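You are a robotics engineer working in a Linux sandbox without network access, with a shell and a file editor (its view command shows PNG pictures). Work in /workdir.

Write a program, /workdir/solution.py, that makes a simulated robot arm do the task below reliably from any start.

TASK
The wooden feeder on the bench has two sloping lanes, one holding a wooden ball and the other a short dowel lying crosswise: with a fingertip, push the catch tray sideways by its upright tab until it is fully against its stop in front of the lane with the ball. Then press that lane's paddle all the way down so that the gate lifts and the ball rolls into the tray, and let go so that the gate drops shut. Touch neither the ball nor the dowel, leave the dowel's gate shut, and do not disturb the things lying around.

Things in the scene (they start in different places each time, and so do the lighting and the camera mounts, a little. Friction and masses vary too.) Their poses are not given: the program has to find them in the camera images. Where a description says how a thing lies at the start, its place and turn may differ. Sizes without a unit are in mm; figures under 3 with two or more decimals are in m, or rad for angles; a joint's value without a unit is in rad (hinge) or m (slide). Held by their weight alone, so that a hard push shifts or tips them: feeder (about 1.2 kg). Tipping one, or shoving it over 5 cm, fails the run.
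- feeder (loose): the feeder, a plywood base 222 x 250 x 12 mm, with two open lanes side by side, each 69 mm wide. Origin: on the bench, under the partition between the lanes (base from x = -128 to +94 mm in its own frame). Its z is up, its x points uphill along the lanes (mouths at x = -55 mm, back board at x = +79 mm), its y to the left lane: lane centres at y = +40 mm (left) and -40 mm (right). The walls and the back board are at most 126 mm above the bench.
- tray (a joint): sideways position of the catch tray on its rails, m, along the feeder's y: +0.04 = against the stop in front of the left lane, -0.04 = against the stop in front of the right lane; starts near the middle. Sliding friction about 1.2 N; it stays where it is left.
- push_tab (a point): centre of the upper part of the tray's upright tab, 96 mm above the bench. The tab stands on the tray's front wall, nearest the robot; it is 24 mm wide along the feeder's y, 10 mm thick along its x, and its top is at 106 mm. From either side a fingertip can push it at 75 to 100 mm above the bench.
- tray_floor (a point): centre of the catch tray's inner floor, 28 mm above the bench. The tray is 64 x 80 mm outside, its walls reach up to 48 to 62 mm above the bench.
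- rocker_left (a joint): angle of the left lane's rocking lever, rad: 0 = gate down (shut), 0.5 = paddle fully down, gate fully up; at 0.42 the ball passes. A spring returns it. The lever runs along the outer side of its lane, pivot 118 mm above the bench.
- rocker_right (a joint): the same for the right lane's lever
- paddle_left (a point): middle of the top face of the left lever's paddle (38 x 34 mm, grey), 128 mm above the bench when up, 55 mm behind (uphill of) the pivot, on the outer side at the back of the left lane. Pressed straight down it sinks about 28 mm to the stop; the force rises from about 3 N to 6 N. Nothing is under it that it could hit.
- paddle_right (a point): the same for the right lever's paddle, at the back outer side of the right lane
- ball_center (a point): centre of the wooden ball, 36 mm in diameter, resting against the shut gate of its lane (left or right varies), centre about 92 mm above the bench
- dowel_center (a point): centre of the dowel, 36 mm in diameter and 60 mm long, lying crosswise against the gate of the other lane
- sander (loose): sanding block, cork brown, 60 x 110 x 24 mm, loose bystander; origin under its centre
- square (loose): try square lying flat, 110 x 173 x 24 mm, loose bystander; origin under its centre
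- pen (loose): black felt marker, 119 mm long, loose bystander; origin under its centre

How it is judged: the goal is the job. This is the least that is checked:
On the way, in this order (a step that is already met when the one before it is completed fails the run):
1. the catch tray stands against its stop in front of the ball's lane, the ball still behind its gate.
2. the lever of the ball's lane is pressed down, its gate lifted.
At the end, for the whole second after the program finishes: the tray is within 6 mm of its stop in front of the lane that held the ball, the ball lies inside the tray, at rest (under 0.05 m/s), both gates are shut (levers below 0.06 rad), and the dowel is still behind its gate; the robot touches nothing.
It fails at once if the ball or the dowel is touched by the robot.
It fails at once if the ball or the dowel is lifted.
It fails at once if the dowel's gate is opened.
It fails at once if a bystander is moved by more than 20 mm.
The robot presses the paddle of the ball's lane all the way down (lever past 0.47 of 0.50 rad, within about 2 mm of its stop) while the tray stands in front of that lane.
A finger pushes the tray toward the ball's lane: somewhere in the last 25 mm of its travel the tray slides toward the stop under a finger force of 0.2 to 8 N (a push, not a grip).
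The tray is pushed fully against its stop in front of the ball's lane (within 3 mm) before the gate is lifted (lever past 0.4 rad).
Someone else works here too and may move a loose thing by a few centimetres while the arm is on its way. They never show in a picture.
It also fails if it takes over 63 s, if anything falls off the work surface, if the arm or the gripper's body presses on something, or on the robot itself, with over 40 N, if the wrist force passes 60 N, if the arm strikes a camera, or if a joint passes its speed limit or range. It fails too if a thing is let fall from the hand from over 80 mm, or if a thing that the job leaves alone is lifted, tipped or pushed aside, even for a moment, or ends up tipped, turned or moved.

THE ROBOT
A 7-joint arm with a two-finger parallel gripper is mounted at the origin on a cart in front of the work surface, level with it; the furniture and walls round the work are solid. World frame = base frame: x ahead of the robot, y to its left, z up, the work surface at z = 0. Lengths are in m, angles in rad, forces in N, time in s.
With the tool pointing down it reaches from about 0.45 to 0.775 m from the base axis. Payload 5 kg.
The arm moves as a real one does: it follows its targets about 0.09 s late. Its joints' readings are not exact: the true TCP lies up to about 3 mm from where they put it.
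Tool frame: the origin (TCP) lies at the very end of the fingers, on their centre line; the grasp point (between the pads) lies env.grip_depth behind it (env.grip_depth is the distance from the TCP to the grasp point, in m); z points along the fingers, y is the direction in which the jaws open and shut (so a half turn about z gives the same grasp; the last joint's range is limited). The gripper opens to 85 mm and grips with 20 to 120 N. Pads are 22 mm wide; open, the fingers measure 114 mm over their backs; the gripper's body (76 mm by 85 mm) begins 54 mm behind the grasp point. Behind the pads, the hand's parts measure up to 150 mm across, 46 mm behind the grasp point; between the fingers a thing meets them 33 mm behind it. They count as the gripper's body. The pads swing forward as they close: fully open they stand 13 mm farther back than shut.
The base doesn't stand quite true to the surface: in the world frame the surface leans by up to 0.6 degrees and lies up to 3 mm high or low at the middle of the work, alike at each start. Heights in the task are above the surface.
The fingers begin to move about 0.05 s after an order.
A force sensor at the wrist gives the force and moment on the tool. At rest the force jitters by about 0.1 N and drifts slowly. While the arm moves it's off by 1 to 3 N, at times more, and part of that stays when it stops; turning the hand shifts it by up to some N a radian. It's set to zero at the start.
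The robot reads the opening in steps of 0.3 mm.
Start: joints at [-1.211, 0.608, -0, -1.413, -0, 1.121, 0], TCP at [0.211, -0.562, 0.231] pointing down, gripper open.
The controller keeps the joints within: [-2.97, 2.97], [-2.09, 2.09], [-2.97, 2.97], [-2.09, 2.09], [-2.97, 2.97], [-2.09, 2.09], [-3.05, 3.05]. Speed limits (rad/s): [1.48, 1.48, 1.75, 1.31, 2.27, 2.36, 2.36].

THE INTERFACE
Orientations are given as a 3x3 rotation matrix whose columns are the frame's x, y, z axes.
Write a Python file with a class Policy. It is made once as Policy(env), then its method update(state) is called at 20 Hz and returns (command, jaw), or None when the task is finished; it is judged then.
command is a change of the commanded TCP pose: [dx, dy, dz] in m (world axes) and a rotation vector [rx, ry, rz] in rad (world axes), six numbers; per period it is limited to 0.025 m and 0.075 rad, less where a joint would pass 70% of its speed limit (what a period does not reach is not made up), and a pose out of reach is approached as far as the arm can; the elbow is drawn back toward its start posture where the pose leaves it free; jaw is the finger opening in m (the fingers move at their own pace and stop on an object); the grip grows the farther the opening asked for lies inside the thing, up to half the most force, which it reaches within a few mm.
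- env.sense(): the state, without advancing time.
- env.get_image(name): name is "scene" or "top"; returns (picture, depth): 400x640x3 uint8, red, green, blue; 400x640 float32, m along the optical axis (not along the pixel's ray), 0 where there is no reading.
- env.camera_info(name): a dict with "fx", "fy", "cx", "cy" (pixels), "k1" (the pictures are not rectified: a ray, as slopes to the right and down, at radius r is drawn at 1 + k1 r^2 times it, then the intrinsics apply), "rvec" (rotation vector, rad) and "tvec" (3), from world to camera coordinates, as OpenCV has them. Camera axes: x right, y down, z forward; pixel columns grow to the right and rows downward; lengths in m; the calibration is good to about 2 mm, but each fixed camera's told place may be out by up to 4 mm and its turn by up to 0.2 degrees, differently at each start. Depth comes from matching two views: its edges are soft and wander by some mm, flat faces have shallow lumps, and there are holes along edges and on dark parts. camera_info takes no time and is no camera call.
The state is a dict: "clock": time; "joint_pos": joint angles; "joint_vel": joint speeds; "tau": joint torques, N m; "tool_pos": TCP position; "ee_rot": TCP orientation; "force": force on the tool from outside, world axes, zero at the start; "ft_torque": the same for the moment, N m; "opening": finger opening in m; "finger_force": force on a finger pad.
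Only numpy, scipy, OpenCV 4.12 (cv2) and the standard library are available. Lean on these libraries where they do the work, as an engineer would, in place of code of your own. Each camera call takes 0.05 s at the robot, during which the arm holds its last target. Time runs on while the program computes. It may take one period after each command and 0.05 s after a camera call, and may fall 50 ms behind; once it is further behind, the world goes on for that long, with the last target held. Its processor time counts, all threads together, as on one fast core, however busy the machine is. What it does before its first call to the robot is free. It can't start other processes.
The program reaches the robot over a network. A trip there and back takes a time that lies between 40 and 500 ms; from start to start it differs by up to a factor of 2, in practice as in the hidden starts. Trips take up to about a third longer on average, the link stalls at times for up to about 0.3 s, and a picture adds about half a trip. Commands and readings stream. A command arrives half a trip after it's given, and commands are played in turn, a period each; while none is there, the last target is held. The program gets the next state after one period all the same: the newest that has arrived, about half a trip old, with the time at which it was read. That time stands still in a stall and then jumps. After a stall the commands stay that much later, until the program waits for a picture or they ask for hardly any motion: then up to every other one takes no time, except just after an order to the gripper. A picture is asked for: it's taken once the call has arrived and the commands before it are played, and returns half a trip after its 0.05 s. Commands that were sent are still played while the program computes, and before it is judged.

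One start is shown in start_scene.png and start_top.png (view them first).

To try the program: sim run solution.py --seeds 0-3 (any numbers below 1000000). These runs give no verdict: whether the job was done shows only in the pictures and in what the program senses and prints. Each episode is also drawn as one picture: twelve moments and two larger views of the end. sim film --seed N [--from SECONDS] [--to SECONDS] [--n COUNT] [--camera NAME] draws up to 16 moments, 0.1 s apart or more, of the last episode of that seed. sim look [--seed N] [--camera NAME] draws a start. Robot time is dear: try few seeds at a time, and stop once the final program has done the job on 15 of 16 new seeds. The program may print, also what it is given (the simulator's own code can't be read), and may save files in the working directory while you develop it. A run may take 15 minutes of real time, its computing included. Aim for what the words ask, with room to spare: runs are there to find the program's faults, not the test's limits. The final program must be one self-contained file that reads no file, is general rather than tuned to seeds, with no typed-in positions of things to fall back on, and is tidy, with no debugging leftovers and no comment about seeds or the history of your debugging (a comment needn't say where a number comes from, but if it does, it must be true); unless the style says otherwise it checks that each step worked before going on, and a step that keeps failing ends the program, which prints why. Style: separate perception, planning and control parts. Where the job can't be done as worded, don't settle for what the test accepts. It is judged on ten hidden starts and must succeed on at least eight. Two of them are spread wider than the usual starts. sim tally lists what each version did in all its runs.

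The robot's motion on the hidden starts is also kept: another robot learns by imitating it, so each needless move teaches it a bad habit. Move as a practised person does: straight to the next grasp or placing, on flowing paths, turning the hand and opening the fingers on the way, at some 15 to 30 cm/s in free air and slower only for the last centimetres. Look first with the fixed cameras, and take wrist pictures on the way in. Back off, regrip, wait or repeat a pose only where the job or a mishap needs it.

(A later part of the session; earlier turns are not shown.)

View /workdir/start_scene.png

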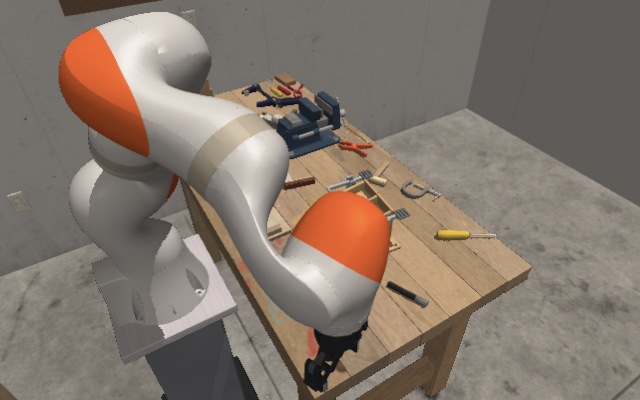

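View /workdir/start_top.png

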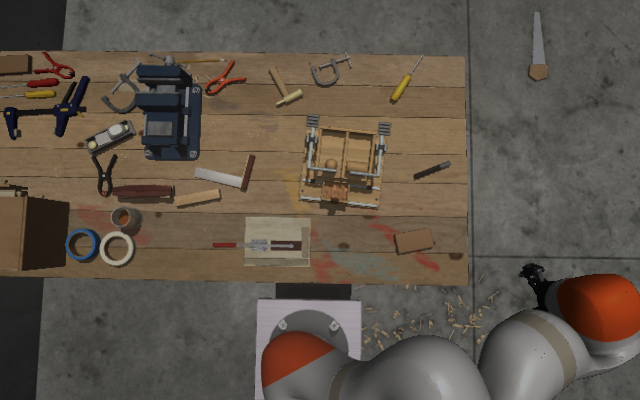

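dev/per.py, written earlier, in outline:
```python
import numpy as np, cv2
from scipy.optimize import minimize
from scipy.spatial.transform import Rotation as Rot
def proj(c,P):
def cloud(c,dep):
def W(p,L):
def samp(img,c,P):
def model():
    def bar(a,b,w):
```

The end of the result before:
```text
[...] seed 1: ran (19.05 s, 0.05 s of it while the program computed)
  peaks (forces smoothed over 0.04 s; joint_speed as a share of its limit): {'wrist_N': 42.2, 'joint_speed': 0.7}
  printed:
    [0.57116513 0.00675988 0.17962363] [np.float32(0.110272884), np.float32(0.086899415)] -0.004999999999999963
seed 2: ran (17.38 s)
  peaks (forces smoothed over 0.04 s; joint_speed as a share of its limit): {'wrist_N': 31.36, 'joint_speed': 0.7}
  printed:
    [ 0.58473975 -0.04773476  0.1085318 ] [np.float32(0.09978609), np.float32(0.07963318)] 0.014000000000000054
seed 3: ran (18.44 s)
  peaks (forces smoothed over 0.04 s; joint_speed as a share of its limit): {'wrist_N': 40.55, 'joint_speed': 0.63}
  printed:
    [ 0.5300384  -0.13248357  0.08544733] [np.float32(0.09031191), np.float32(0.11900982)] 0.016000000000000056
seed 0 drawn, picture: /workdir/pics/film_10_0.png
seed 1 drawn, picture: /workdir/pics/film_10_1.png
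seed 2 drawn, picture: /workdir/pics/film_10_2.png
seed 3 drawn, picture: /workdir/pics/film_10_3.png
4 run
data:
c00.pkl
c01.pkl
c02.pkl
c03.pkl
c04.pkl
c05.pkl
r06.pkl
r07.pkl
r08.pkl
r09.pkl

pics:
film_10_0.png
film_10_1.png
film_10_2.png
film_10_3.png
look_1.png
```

```bash
cd /workdir; python3 -c "import matplotlib" ; cat > dev/s.py <<'E'
from per import *
import pickle,glob,sys
rows=[]
for f in sorted(glob.glob('data/r*.pkl')):
    log,pics,p,sd=pickle.load(open(f,'rb'));row=[]
    for k in('hover','stop','over','held','end'):
        (im,dep),c=pics[k]['scene'];u,v=proj(c,W(p,(0,0,.09))).astype(int)
        row.append(cv2.resize(im[v-64:v+64,u-64:u+64,::-1],None,fx=3,fy=3,interpolation=cv2.INTER_CUBIC))
    rows.append(np.hstack(row))
    print(f,sd)
    if f[-6:-4] in('06','07'):
      Rz=W((0,0,p[2]),np.eye(3)).T
      for i,(t,st,c) in enumerate(log):
        if t in('push','stop','press','held') and not(t=='held' and log[i-10][0]=='held') or i%6==0: print(t,'%.2f'%st['clock'],np.round((st['tool_pos']-W(p,(0,0,0)))@Rz*1e3,1),np.round((c-st['tool_pos'])@Rz*1e3,1),np.round(st['force']@Rz,1))
cv2.imwrite('a.png',np.vstack(rows))
cv2.imwrite('b.png',np.vstack([np.hstack([pics[k][n][0][0][...,::-1] for k in('hover','over','end')]) for n in('top','scene')]))
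E
python3 dev/s.py
```

View /workdir/a.png

View /workdir/b.png

View /workdir/pics/film_10_0.png

```text
data/r06.pkl -1
go 0.00 [-426.9 -470.3  231.3] [ 0.3  0.4 -0.1] [0. 0. 0.]
go 0.60 [-424.8 -466.6  230.7] [ 9.4 15.9 -2.3] [-0.6 -0.6 -0.1]
go 0.90 [-408.8 -439.5  226.8] [18.7 31.8 -4.6] [ 0.1 -1.2  0.5]
go 1.20 [-379.8 -390.3  219.6] [25.4 43.5 -6.4] [-1.1 -0.5 -0.2]
go 1.50 [-341.5 -325.4  210.1] [29.6 50.8 -7.4] [ 0.6 -1.1 -0.9]
go 1.80 [-297.7 -251.   199.1] [31.3 53.8 -7.9] [-0.2  0.1 -0.3]
go 2.10 [-252.  -173.3  187.7] [30.6 52.5 -7.7] [ 0.7  0.1 -0.6]
go 2.40 [-208.1  -98.5  176.8] [27.3 46.9 -6.9] [-1.   0.8  0.3]
go 2.70 [-169.6  -33.   167.2] [21.5 36.9 -5.4] [-0.4  0.1 -0.1]
go 3.00 [-140.2   17.2  159.8] [13.2 22.6 -3.3] [0.5 0.2 0.4]
go 3.30 [-123.6   45.6  155.7] [ 2.6  4.4 -0.7] [0.5 0.1 0.1]
down 3.93 [-121.   50.  155.] [ 0.   0.  -5.6] [-0.   0.  -0.1]
down 4.23 [-120.9   50.   141.3] [ -0.1   0.  -23.3] [-0.3  0.4  0.9]
down 4.53 [-121.    50.   107.4] [ -0.    0.  -17.8] [-0.8  0.5  0.3]
down 4.83 [-121.1   50.    87.3] [ 0.1 -0.  -0.3] [ 0.4  0.4 -0.4]
push 4.98 [-121.   50.   87.] [ 0. -2. -0.] [ 0.1  0.1 -0.3]
push 5.37 [-121.   50.   87.] [ 0. -4.  0.] [ 0.1  0.3 -0. ]
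push 5.42 [-121.   50.   87.] [ 0. -6.  0.] [-0.1  0.3  0.1]
push 5.47 [-121.    49.5   87. ] [ 0.  -7.5 -0. ] [0.1 1.3 0.1]
push 5.52 [-121.    48.1   87. ] [ 0.  -8.1  0. ] [-0.4  0.7  0.4]
push 5.57 [-121.    46.3   87. ] [ 0.  -8.3 -0. ] [-0.2  0.8  0.1]
push 5.62 [-121.    44.3   87. ] [ 0.  -8.3 -0. ] [-0.1  0.3  0.3]
push 5.67 [-121.    42.3   87. ] [-0.  -8.3 -0. ] [ 0.1  0.  -0.4]
push 5.72 [-121.    40.3   87. ] [ 0.  -8.3 -0. ] [0.2 0.1 0.3]
push 5.77 [-121.    38.3   87. ] [ 0.  -8.3  0. ] [-0.1  1.5  0.4]
push 5.82 [-121.    36.4   87. ] [ 0.  -8.4 -0. ] [ 0.   1.7 -0. ]
push 5.87 [-121.    34.4   87. ] [ 0.  -8.4 -0. ] [-0.5  1.1  0.4]
push 5.92 [-121.    32.4   87. ] [ 0.  -8.4  0. ] [-0.5  1.4  0.6]
push 5.97 [-121.    30.3   87. ] [ 0.  -8.3 -0. ] [-0.7  1.9  0.7]
push 6.02 [-121.    28.4   87. ] [ 0.  -8.4 -0. ] [-0.5  1.9  0.6]
push 6.07 [-121.    26.4   87. ] [ 0.  -8.4 -0. ] [-0.8  1.9  1.2]
push 6.12 [-121.    24.4   87. ] [ 0.  -8.4 -0. ] [-0.7  1.8  0.9]
push 6.17 [-121.    22.4   87. ] [ 0.  -8.4 -0. ] [-0.5  1.7  1.3]
push 6.22 [-121.    20.4   87. ] [ 0.  -8.4 -0. ] [-0.4  1.5  1.2]
push 6.27 [-121.    18.3   87. ] [ 0.  -8.3 -0. ] [-0.4  0.9  1.4]
push 6.32 [-121.    16.4   87. ] [ 0.  -8.4 -0. ] [-0.7  1.5  1.5]
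push 6.37 [-121.    14.4   87. ] [ 0.  -8.4 -0. ] [-0.6  2.3  1.4]
push 6.42 [-121.    12.4   87. ] [ 0.  -8.4 -0. ] [-0.6  1.6  1.2]
push 6.47 [-121.    10.4   87. ] [ 0.  -8.4 -0. ] [-0.6  2.1  1.7]
push 6.52 [-121.     8.4   87. ] [ 0.  -8.4 -0. ] [-0.9  1.5  1.5]
push 6.57 [-121.     6.4   87. ] [ 0.  -8.4 -0. ] [-0.4  1.8  1.2]
push 6.62 [-121.1    4.4   87. ] [ 0.1 -8.4 -0. ] [-1.   1.3  1.2]
push 6.67 [-121.     2.4   87. ] [ 0.  -8.4 -0. ] [-1.1  1.5  1.1]
push 6.72 [-121.     0.4   87. ] [ 0.  -6.9 -0. ] [0.  2.  0.8]
push 6.77 [-121.    -1.6   87. ] [ 0.  -5.4 -0. ] [0.1 1.9 1.2]
push 6.82 [-121.    -3.6   87. ] [ 0.  -3.9 -0. ] [0.2 2.  1.8]
push 6.87 [-121.1   -5.3   87. ] [ 0.1 -2.7  0. ] [-0.3  0.8  1.8]
push 6.92 [-121.1   -6.3   87. ] [ 0.1 -2.2 -0. ] [-0.4  1.4  1.8]
push 6.97 [-121.    -6.9   87. ] [ 0.  -2.1 -0. ] [-0.5  1.5  1.3]
push 7.02 [-121.    -7.3   87. ] [ 0.  -2.2 -0. ] [-0.4  1.6  1.6]
push 7.07 [-121.    -7.9   87. ] [ 0.  -2.1 -0. ] [-0.5  1.5  1.4]
push 7.12 [-121.1   -8.4   87. ] [ 0.1 -2.1  0. ] [-0.4  1.6  1.5]
push 7.17 [-121.    -8.9   87. ] [ 0.  -2.1 -0. ] [-0.4  1.6  1.4]
push 7.22 [-121.    -9.4   87. ] [ 0.  -2.1 -0. ] [-0.6  1.8  1.5]
push 7.27 [-121.    -9.9   87. ] [ 0.  -2.1 -0. ] [-0.7  1.6  1.6]
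push 7.32 [-121.   -10.4   87. ] [ 0.  -2.1 -0. ] [-1.3  1.6  1.3]
push 7.37 [-121.   -10.9   87. ] [ 0.  -2.1 -0. ] [-0.9  1.8  1.5]
push 7.42 [-121.   -11.4   87. ] [ 0.  -2.1 -0. ] [-0.4  1.6  1.3]
push 7.47 [-121.   -11.9   87. ] [ 0.  -2.1 -0. ] [-0.6  1.7  1.5]
push 7.52 [-121.   -12.4   87. ] [ 0.  -2.1 -0. ] [-0.5  1.8  1.1]
push 7.57 [-121.   -12.9   87. ] [ 0.  -2.1 -0. ] [-0.7  1.8  1.6]
push 7.62 [-121.1  -13.4   87. ] [ 0.1 -2.1 -0. ] [-0.6  1.4  1.5]
push 7.67 [-121.   -13.9   87. ] [ 0.  -2.1 -0. ] [-0.6  1.7  1.5]
push 7.72 [-121.   -14.4   87. ] [ 0.  -2.1 -0. ] [-0.4  1.7  0.9]
push 7.77 [-121.   -14.9   87. ] [ 0.  -2.1 -0. ] [-0.7  1.7  1.1]
push 7.82 [-121.   -15.4   87. ] [ 0.  -2.1 -0. ] [-0.6  1.7  1.5]
push 7.87 [-121.   -15.9   87. ] [ 0.  -2.1 -0. ] [-1.   1.8  1.5]
push 7.92 [-121.   -16.4   87. ] [ 0.  -2.1 -0. ] [-1.   2.7  2.1]
stop 7.97 [-121.   -16.8   87. ] [ 0.  -1.7 -0. ] [-0.1  3.9  2.4]
stop 8.02 [-121.   -17.2   87. ] [-0.  -1.3 -0. ] [0.1 3.6 2.2]
stop 8.07 [-120.9  -17.8   87. ] [-0.1 -0.7 -0. ] [0.3 4.  2.2]
stop 8.12 [-121.   -18.2   87. ] [-0.  -0.3 -0. ] [0.5 3.7 2.1]
stop 8.17 [-120.9  -18.2   87. ] [-0.1 -0.3 -0. ] [0.6 3.5 1.9]
stop 8.22 [-120.9  -18.3   87. ] [-0.1 -0.2 -0. ] [0.5 3.7 2. ]
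stop 8.27 [-120.9  -18.3   87. ] [-0.1 -0.2 -0. ] [0.5 4.  2. ]
stop 8.32 [-120.9  -18.3   87. ] [-0.1 -0.2 -0. ] [0.7 3.8 1.9]
up 8.80 [-120.9  -18.3   87. ] [-0.1  5.  -0. ] [0.9 3.7 1.7]
up 9.10 [-121.1  -10.8   87.4] [ 0.1  0.3 23.6] [-0.   0.7 -1. ]
up 9.40 [-121.   -10.5  130.8] [-0.   0.  34.3] [0.2 0.7 0.6]
up 9.70 [-119.3  -11.2  166.8] [23.1 -9.8 -0.6] [-0.9  0.4  0.6]
up 10.00 [-76.7 -29.2 165.7] [ 52.4 -22.2  -1.8] [-1.6  1.   1.2]
up 10.30 [ -2.8 -60.5 163.4] [ 57.3 -24.3  -1.9] [ 0.9 -0.6 -0.8]
up 10.60 [ 62.4 -88.  161.3] [ 36.5 -15.6  -1.2] [ 0.6  0.1 -0. ]
up 10.90 [ 88.6 -99.2 160.3] [11.4 -4.8 -0.3] [0.2 0.1 0.2]
press 11.00 [ 88.8 -99.2 160.4] [11.2 -4.8 -2.4] [-0.   0.3 -0.1]
press 11.38 [ 88.8 -99.2 160.4] [11.2 -4.8 -4.4] [-0.1  0.  -0.2]
press 11.43 [ 88.8 -99.2 160.4] [11.2 -4.8 -6.4] [-0.2  0.5  0. ]
press 11.48 [ 88.9 -99.3 160. ] [11.1 -4.7 -8. ] [-0.   0.2  1. ]
press 11.53 [ 88.9 -99.3 158.6] [11.1 -4.7 -8.6] [0.1 0.1 0.2]
press 11.58 [ 88.9 -99.2 156.7] [11.1 -4.8 -8.7] [ 0.3 -0.  -0.6]
press 11.63 [ 88.8 -99.2 154.7] [11.2 -4.8 -8.7] [-0.2  0.5 -0.3]
press 11.68 [ 88.8 -99.2 152.7] [11.2 -4.8 -8.7] [-0.3 -0.  -0.3]
press 11.73 [ 88.8 -99.2 150.7] [11.2 -4.8 -8.7] [0.1 0.4 0.1]
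press 11.78 [ 88.8 -99.2 148.7] [11.2 -4.8 -8.7] [0.2 0.2 0.5]
press 11.83 [ 88.8 -99.2 146.7] [11.2 -4.8 -8.7] [ 0.2 -0.2  0.4]
press 11.88 [ 88.8 -99.2 144.7] [11.2 -4.8 -8.7] [ 0.1 -0.1  0.2]
press 11.93 [ 88.8 -99.2 142.7] [11.2 -4.8 -8.7] [0.3 0.3 0.6]
press 11.98 [ 88.8 -99.2 140.7] [11.2 -4.8 -8.7] [-0.1  0.4  0.6]
press 12.03 [ 88.8 -99.2 138.7] [11.2 -4.8 -8.7] [0.2 0.  0.2]
press 12.08 [ 88.8 -99.2 136.7] [11.2 -4.8 -8.7] [0.1 0.5 0.2]
press 12.13 [ 88.8 -99.2 134.7] [11.2 -4.8 -8.7] [ 0.2  0.4 -0.5]
press 12.18 [ 88.8 -99.2 132.7] [11.2 -4.8 -8.7] [1.8 0.2 3. ]
press 12.23 [ 89.1 -99.2 130.9] [10.9 -4.8 -8.9] [ 3.7 -0.   5.3]
press 12.28 [ 89.3 -99.2 129.1] [10.7 -4.8 -9.1] [4.7 0.2 5.8]
press 12.33 [ 89.4 -99.2 127.1] [10.6 -4.8 -9.1] [ 5.3 -0.1  5.7]
press 12.38 [ 89.4 -99.3 125.2] [10.6 -4.7 -9.2] [ 5.  -0.3  5.9]
press 12.43 [ 89.4 -99.3 123.2] [10.6 -4.7 -9.2] [ 5.1 -0.6  6. ]
press 12.48 [ 89.5 -99.3 121.2] [10.5 -4.7 -9.2] [ 5.2 -1.1  5.9]
press 12.53 [ 89.4 -99.3 119.2] [10.6 -4.7 -7.7] [ 4.2 -0.9  5.6]
press 12.58 [ 89.3 -99.3 117.2] [10.7 -4.7 -6.2] [ 2.6 -1.   6. ]
press 12.63 [ 89.2 -99.4 115.1] [10.8 -4.6 -4.6] [ 0.5 -1.2  7. ]
press 12.68 [ 89.  -99.4 113.4] [11.  -4.6 -3.4] [-1.1 -0.9  6.8]
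press 12.73 [ 88.9 -99.4 112.4] [11.1 -4.6 -2.9] [-1.9 -1.   7.2]
press 12.78 [ 88.8 -99.4 111.8] [11.2 -4.6 -2.8] [-2.9 -0.5  7.8]
press 12.83 [ 88.8 -99.4 111.3] [11.2 -4.6 -2.8] [-3.1 -0.2  8.2]
press 12.88 [ 88.8 -99.4 110.8] [11.2 -4.6 -2.8] [-3.1 -0.2  8. ]
press 12.93 [ 88.8 -99.4 110.3] [11.2 -4.6 -2.8] [-3.7 -0.5  8.1]
press 12.98 [ 88.8 -99.4 109.8] [11.2 -4.6 -2.8] [-3.1 -0.6  8. ]
held 13.03 [ 88.8 -99.4 109.3] [11.2 -4.6 -2.3] [-3.5 -0.2 12.2]
held 13.08 [ 88.8 -99.4 109. ] [11.2 -4.6 -2. ] [-5.8  0.2 18.9]
held 13.13 [ 88.8 -99.4 108.8] [11.2 -4.6 -1.8] [-8.1  0.9 25.6]
held 13.18 [ 88.9 -99.4 108.6] [11.1 -4.6 -1.6] [-9.4  1.1 29.3]
held 13.23 [ 88.9 -99.4 108.6] [11.1 -4.6 -1.6] [-9.9  1.5 29.9]
held 13.28 [ 88.9 -99.4 108.6] [11.1 -4.6 -1.6] [-9.7  1.2 29.8]
held 13.33 [ 88.9 -99.4 108.6] [11.1 -4.6 -1.6] [-10.1   1.3  30. ]
held 13.38 [ 88.9 -99.4 108.6] [11.1 -4.6 -1.6] [-10.    1.2  29.9]
held 13.43 [ 88.9 -99.4 108.6] [11.1 -4.6 -1.6] [-10.    1.3  29.9]
held 13.48 [ 88.9 -99.4 108.6] [11.1 -4.6 -1.6] [-10.    1.2  30. ]
held 13.63 [ 88.9 -99.4 108.6] [11.1 -4.6 -1.6] [-9.6  1.2 30. ]
held 13.93 [ 88.9 -99.4 108.6] [11.1 -4.6 -1.6] [-9.8  1.2 29.6]
rel 14.57 [ 88.8 -99.4 109. ] [11.2 -4.6  8. ] [-6.8  0.9 18.6]
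rel 14.87 [ 89.3 -99.4 125.4] [10.7 -4.6 19.1] [ 3.7 -1.3  3. ]
rel 15.17 [ 88.8 -99.2 154. ] [11.2 -4.8 16.4] [-0.4  0.8 -0.2]
rel 15.47 [ 88.9 -99.3 175.2] [11.1 -4.7  1.8] [-0.2  0.2  0.8]
data/r07.pkl -1
go 0.00 [-455.7 -494.9  231.3] [ 0.3  0.4 -0.1] [0. 0. 0.]
go 0.78 [-454.6 -493.1  231. ] [10.8 16.9 -2.4] [-0.4 -0.3 -0.8]
go 1.07 [-440.8 -471.5  227.9] [23.1 36.3 -5.2] [-0.7  0.1  0.4]
go 1.38 [-412.8 -427.7  221.6] [32.2 50.7 -7.4] [0.6 0.3 0.6]
go 1.68 [-374.4 -367.6  212.8] [38.1 60.2 -8.7] [-1.1  0.7  0.1]
go 1.98 [-329.3 -296.8  202.6] [41.  64.9 -9.4] [0.3 0.6 0.3]
go 2.27 [-281.1 -221.2  191.6] [40.8 64.6 -9.4] [1.9 0.6 0.9]
go 2.58 [-233.6 -146.3  180.7] [37.5 59.4 -8.6] [ 1.   1.8 -0.5]
go 2.88 [-190.2  -78.   170.8] [31.2 49.3 -7.1] [ 0.5  1.8 -0.3]
go 3.17 [-154.5  -21.9  162.7] [21.7 34.3 -5. ] [ 0.8  0.6 -0.2]
go 3.48 [-130.3   16.2  157.2] [ 9.1 14.3 -2.1] [ 1.1  1.3 -0.1]
down 3.77 [-121.1   30.8  155. ] [ 0.1  0.2 -0.7] [ 0.7  1.4 -0. ]
down 4.56 [-120.9   31.   152.3] [ -0.1   0.  -22.4] [0.7 1.  1.1]
down 4.86 [-120.9   31.   124.8] [ -0.1   0.  -28.3] [0.8 1.3 0.4]
down 5.16 [-121.1   31.    93.4] [ 0.1 -0.  -6.4] [ 0.3  0.4 -0.3]
push 5.41 [-121.   31.   87.] [ 0. -2. -0.] [0.4 0.8 0. ]
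push 5.95 [-121.   31.   87.] [-0. -4. -0.] [0.4 1.2 0. ]
push 6.00 [-121.   31.   87.] [ 0. -6. -0.] [0.1 0.9 0.3]
push 6.05 [-121.   31.   87.] [-0. -8. -0.] [0.5 1.3 0.2]
push 6.10 [-121.    30.5   87. ] [ 0.  -9.5 -0. ] [0.3 2.2 0.5]
push 6.15 [-121.    29.1   87. ] [  0.  -10.1   0. ] [0.5 1.7 0. ]
push 6.20 [-121.    27.3   87. ] [ -0.  -10.3  -0. ] [0.2 1.7 0.3]
push 6.25 [-121.    25.3   87. ] [ -0.  -10.3  -0. ] [0.4 1.6 0.4]
push 6.30 [-121.    23.3   87. ] [  0.  -10.3   0. ] [ 0.5  1.  -0.3]
push 6.35 [-121.    21.3   87. ] [ -0.  -10.3  -0. ] [ 0.1  1.  -0.4]
push 6.40 [-121.    19.3   87. ] [ -0.  -10.3  -0. ] [0.4 1.5 0.3]
push 6.45 [-121.    17.3   87. ] [ -0.  -10.3  -0. ] [ 0.7  1.  -0.3]
push 6.50 [-121.    15.3   87. ] [ -0.  -10.3  -0. ] [ 0.6  0.7 -0.2]
push 6.55 [-121.    13.3   87. ] [ -0.  -10.3  -0. ] [0.5 2.9 0.2]
push 6.60 [-121.    11.3   87. ] [  0.  -10.3   0. ] [ 0.5  2.7 -0.1]
push 6.65 [-121.     9.4   87. ] [  0.  -10.4  -0. ] [0.2 2.3 0.5]
push 6.70 [-121.     7.4   87. ] [ -0.  -10.4  -0. ] [-0.4  1.8  1. ]
push 6.75 [-121.     5.3   87. ] [  0.  -10.3  -0. ] [0.4 2.5 1.1]
push 6.80 [-121.     3.3   87. ] [  0.  -10.3  -0. ] [-0.2  2.8  0.4]
push 6.85 [-121.     1.3   87. ] [ 0.  -8.8 -0. ] [0.  2.8 1.1]
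push 6.90 [-121.    -0.6   87. ] [ 0.  -7.4 -0. ] [-0.2  2.5  1.2]
push 6.95 [-121.    -2.6   87. ] [ 0.  -5.9 -0. ] [-0.5  2.8  1.4]
push 7.00 [-121.    -4.6   87. ] [ 0.  -4.4 -0. ] [-0.1  2.4  1.4]
push 7.05 [-121.    -6.3   87. ] [ 0.  -3.2 -0. ] [0.3 1.3 1. ]
push 7.10 [-121.    -7.3   87. ] [ 0.  -2.7 -0. ] [-0.1  2.   1.3]
push 7.15 [-121.    -7.9   87. ] [ 0.  -2.6 -0. ] [-0.   2.4  1.4]
push 7.20 [-121.    -8.3   87. ] [ 0.  -2.7 -0. ] [-0.2  2.2  1.2]
push 7.25 [-121.    -8.9   87. ] [ 0.  -2.6 -0. ] [-0.2  2.2  1.4]
push 7.30 [-121.    -9.4   87. ] [ 0.  -2.6 -0. ] [-0.2  2.   1. ]
push 7.35 [-121.    -9.9   87. ] [ 0.  -2.6 -0. ] [-0.5  2.   1.4]
push 7.40 [-121.   -10.4   87. ] [ 0.  -2.6 -0. ] [0.1 2.1 1.3]
push 7.45 [-121.   -10.9   87. ] [ 0.  -2.6 -0. ] [0.1 2.2 1.5]
push 7.50 [-121.   -11.4   87. ] [ 0.  -2.6 -0. ] [-0.2  2.4  1.6]
push 7.55 [-121.   -11.8   87. ] [ 0.  -2.7 -0. ] [-0.3  2.2  1.3]
push 7.60 [-121.   -12.3   87. ] [ 0.  -2.7 -0. ] [0.  2.4 1.3]
push 7.65 [-121.   -12.9   87. ] [ 0.  -2.6 -0. ] [0.  2.1 1.4]
push 7.70 [-121.   -13.4   87. ] [ 0.  -2.6 -0. ] [0.1 2.  1.5]
push 7.75 [-121.   -13.9   87. ] [ 0.  -2.6 -0. ] [-0.1  1.9  1.8]
push 7.80 [-121.   -14.4   87. ] [ 0.  -2.6 -0. ] [-0.2  2.3  1.9]
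push 7.85 [-121.   -14.9   87. ] [ 0.  -2.6 -0. ] [-0.1  2.6  1.5]
push 7.90 [-121.   -15.4   87. ] [ 0.  -2.6 -0. ] [0.  2.3 1.4]
push 7.95 [-121.   -15.9   87. ] [ 0.  -2.6 -0. ] [0.3 2.2 1.5]
push 8.00 [-121.   -16.4   87. ] [ 0.  -2.6 -0. ] [0.  2.5 1.7]
push 8.05 [-121.   -16.9   87. ] [ 0.  -2.6 -0. ] [-0.1  2.7  1.3]
push 8.10 [-121.   -17.3   87. ] [ 0.  -2.7 -0. ] [-0.   2.4  1.6]
push 8.15 [-121.   -17.9   87. ] [ 0.  -2.6 -0. ] [0.1 2.2 1.6]
push 8.20 [-121.   -18.3   87. ] [ 0.  -2.7 -0. ] [0.3 2.6 1.2]
push 8.25 [-121.   -18.9   87. ] [ 0.  -2.6 -0. ] [-0.1  2.3  1.3]
push 8.30 [-121.   -19.3   87. ] [ 0.  -2.7 -0. ] [-0.1  2.5  1.6]
push 8.35 [-121.   -19.9   87. ] [ 0.  -2.6 -0. ] [-0.1  2.2  1.4]
push 8.40 [-121.   -20.4   87. ] [ 0.  -2.6 -0. ] [0.2 2.3 1.4]
push 8.45 [-121.   -20.8   87. ] [ 0.  -2.7 -0. ] [0.5 4.1 1.6]
push 8.50 [-121.   -21.3   87. ] [-0.  -2.7 -0. ] [0.9 3.9 1.7]
push 8.55 [-120.9  -21.8   87. ] [-0.1 -2.7 -0. ] [0.9 4.1 1.8]
push 8.60 [-120.9  -22.3   87. ] [-0.1 -2.7 -0. ] [0.8 4.1 1.2]
push 8.65 [-120.9  -22.8   87. ] [-0.1 -2.7 -0. ] [1.  4.  1.3]
push 8.70 [-120.9  -23.3   87. ] [-0.1 -2.7 -0. ] [1.  3.9 1.4]
push 8.75 [-120.9  -23.8   87. ] [-0.1 -2.7 -0. ] [1.3 3.8 1.6]
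push 8.80 [-120.9  -24.3   87. ] [-0.1 -2.7 -0. ] [1.1 3.9 1.3]
push 8.85 [-120.9  -24.8   87. ] [-0.1 -2.7 -0. ] [1.4 3.8 1.5]
push 8.90 [-120.9  -25.3   87. ] [-0.1 -2.7 -0. ] [1.2 3.9 1.6]
push 8.95 [-120.9  -25.8   87. ] [-0.1 -2.7 -0. ] [1.2 4.  1.5]
push 9.00 [-120.9  -26.3   87. ] [-0.1 -2.7 -0. ] [1.2 3.8 1.6]
push 9.05 [-120.9  -26.8   87. ] [-0.1 -2.7 -0. ] [1.4 3.8 1.5]
push 9.10 [-120.9  -27.3   87. ] [-0.1 -2.7 -0. ] [1.1 4.  1.5]
push 9.15 [-120.9  -27.8   87. ] [-0.1 -2.7 -0. ] [1.5 3.9 1.9]
push 9.20 [-120.9  -28.3   87. ] [-0.1 -2.7 -0. ] [1.5 4.  1.8]
push 9.25 [-120.9  -28.8   87. ] [-0.1 -2.7 -0. ] [1.7 4.1 1.8]
push 9.30 [-120.9  -29.3   87. ] [-0.1 -2.7 -0. ] [1.5 4.1 1.8]
push 9.35 [-120.9  -29.8   87. ] [-0.1 -2.7 -0. ] [1.2 3.8 1.8]
push 9.40 [-120.9  -30.3   87. ] [-0.1 -2.7 -0. ] [1.3 4.1 1.5]
push 9.45 [-120.9  -30.8   87. ] [-0.1 -2.7 -0. ] [1.2 4.  2. ]
push 9.50 [-120.9  -31.3   87. ] [-0.1 -2.7 -0. ] [1.3 4.2 1.7]
push 9.55 [-120.9  -31.8   87. ] [-0.1 -2.7 -0. ] [1.5 4.3 2. ]
stop 9.60 [-120.9  -32.2   87.1] [-0.1 -2.3 -0.1] [1.5 4.3 2.2]
stop 9.65 [-120.9  -32.8   87.1] [-0.1 -1.7 -0.1] [1.5 3.8 2. ]
stop 9.70 [-120.9  -33.3   87. ] [-0.1 -1.2 -0. ] [1.5 4.  2.2]
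stop 9.75 [-120.9  -33.8   87. ] [-0.1 -0.7 -0. ] [1.4 4.1 2.5]
stop 9.80 [-120.9  -34.2   87.1] [-0.1 -0.3 -0.1] [1.1 3.7 2.4]
stop 9.85 [-120.9  -34.3   87.1] [-0.1 -0.2 -0.1] [1.2 4.  2.3]
stop 9.90 [-120.9  -34.4   87. ] [-0.1 -0.1 -0. ] [1.3 3.9 2.2]
stop 9.95 [-120.9  -34.3   87.1] [-0.1 -0.2 -0.1] [1.2 4.2 2.1]
up 10.64 [-120.9  -34.4   87.1] [-0.1  7.  -0.1] [1.5 3.8 2.1]
up 10.94 [-121.1  -26.9   87.4] [ 0.1  0.4 34.1] [ 0.6  1.8 -0.6]
up 11.24 [-121.   -26.5  130.8] [-0.   0.  36.2] [0.6 1.9 0.3]
up 11.54 [-119.2  -27.1  166.8] [ 35.4 -12.4  -1. ] [-1.4  1.3  0.6]
up 11.84 [-73.3 -43.2 165.6] [ 70.  -24.6  -2.3] [-0.7  0.9  1.3]
up 12.14 [  4.  -70.3 163.1] [ 69.3 -24.3  -2.3] [ 1.   1.7 -0.4]
up 12.44 [ 70.2 -93.5 161. ] [ 29.8 -10.5  -1. ] [1.7 0.  0.3]
press 12.74 [  89.6 -100.3  160.3] [10.4 -3.7 -2.3] [0.2 0.9 0.3]
press 13.28 [  89.6 -100.3  160.4] [10.4 -3.7 -4.4] [-0.   1.   0.1]
press 13.32 [  89.6 -100.3  160.4] [10.4 -3.7 -6.4] [0.4 1.1 0. ]
press 13.38 [  89.6 -100.3  160.4] [10.4 -3.7 -8.4] [0.2 1.3 0.2]
press 13.43 [  89.7 -100.4  160. ] [ 10.3  -3.6 -10. ] [0.5 1.  0.8]
press 13.47 [  89.7 -100.4  158.6] [ 10.3  -3.6 -10.6] [-0.1  0.9  0.7]
press 13.53 [  89.7 -100.4  156.7] [ 10.3  -3.6 -10.7] [ 0.5  1.  -0.3]
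press 13.57 [  89.6 -100.3  154.7] [ 10.4  -3.7 -10.7] [0.3 0.9 0.2]
press 13.62 [  89.6 -100.3  152.7] [ 10.4  -3.7 -10.7] [0.8 0.9 0.2]
press 13.68 [  89.6 -100.3  150.7] [ 10.4  -3.7 -10.7] [0.5 0.7 0.2]
press 13.72 [  89.6 -100.3  148.7] [ 10.4  -3.7 -10.7] [ 0.5  1.  -0.2]
press 13.78 [  89.6 -100.3  146.7] [ 10.4  -3.7 -10.7] [ 0.7  0.9 -0. ]
press 13.82 [  89.6 -100.3  144.7] [ 10.4  -3.7 -10.7] [ 0.9  0.9 -0.6]
press 13.88 [  89.6 -100.3  142.7] [ 10.4  -3.7 -10.7] [0.8 0.7 0.3]
press 13.93 [  89.6 -100.3  140.7] [ 10.4  -3.7 -10.7] [ 0.4  1.3 -0. ]
press 13.97 [  89.6 -100.3  138.7] [ 10.4  -3.7 -10.7] [0.7 0.9 0.4]
press 14.03 [  89.6 -100.3  136.7] [ 10.4  -3.7 -10.7] [ 0.5  0.6 -0.1]
press 14.07 [  89.6 -100.3  134.7] [ 10.4  -3.7 -10.7] [0.7 1.1 0.3]
press 14.12 [  89.6 -100.3  132.7] [ 10.4  -3.7 -10.7] [0.3 1.1 3.1]
press 14.18 [  89.9 -100.3  130.9] [ 10.1  -3.7 -10.9] [3.9 1.6 6.9]
press 14.22 [  90.1 -100.3  129.1] [  9.9  -3.7 -11.1] [5.5 1.7 7.5]
press 14.28 [  90.2 -100.4  127.2] [  9.8  -3.6 -11.2] [5.3 0.8 7.4]
press 14.32 [  90.3 -100.4  125.2] [  9.7  -3.6 -11.2] [5.2 0.7 7.5]
held 14.38 [  90.3 -100.4  123.2] [ 9.7 -3.6 -9.2] [ 4.7  0.8 13.9]
held 14.43 [  90.4 -100.5  121.6] [ 9.6 -3.5 -7.6] [ 1.   1.6 30.4]
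held 14.47 [  90.5 -100.5  120.2] [ 9.5 -3.5 -6.2] [-4.   3.3 47.1]
held 14.53 [  90.6 -100.8  118.3] [ 9.4 -3.2 -4.3] [ 2.4 -7.1 21.2]
held 14.57 [  90.6 -101.2  116.4] [ 9.4 -2.8 -2.4] [ 5.  -6.8 19.2]
held 14.62 [  90.5 -101.2  115.7] [ 9.5 -2.8 -1.7] [ 4.6 -7.  21.1]
held 14.68 [  90.6 -101.2  115.6] [ 9.4 -2.8 -1.6] [ 4.2 -7.  21.8]
held 14.72 [  90.6 -101.3  115.6] [ 9.4 -2.7 -1.6] [ 4.1 -7.3 21.4]
held 14.78 [  90.6 -101.2  115.6] [ 9.4 -2.8 -1.6] [ 4.2 -7.1 21.3]
held 14.82 [  90.6 -101.3  115.6] [ 9.4 -2.7 -1.6] [ 4.  -7.3 21.6]
held 15.03 [  90.6 -101.3  115.6] [ 9.4 -2.7 -1.6] [ 4.1 -7.3 21.4]
held 15.32 [  90.6 -101.3  115.6] [ 9.4 -2.7 -1.6] [ 4.2 -7.1 21.5]
rel 16.11 [  90.5 -101.2  116.1] [ 9.5 -2.8 11.8] [ 5.  -4.9 11.4]
rel 16.41 [  89.5 -100.3  132.1] [10.5 -3.7 24.3] [-1.8  1.   1.7]
rel 16.71 [  89.6 -100.3  160.9] [10.4 -3.7 19.2] [ 0.4  1.  -0.2]
rel 17.01 [  89.7 -100.4  182.1] [10.3 -3.6  1.9] [0.4 0.8 0.5]
data/r08.pkl 1
data/r09.pkl 1
Traceback (most recent call last):
  File "<string>", line 1, in <module>
    import matplotlib
ModuleNotFoundError: No module named 'matplotlib'
```

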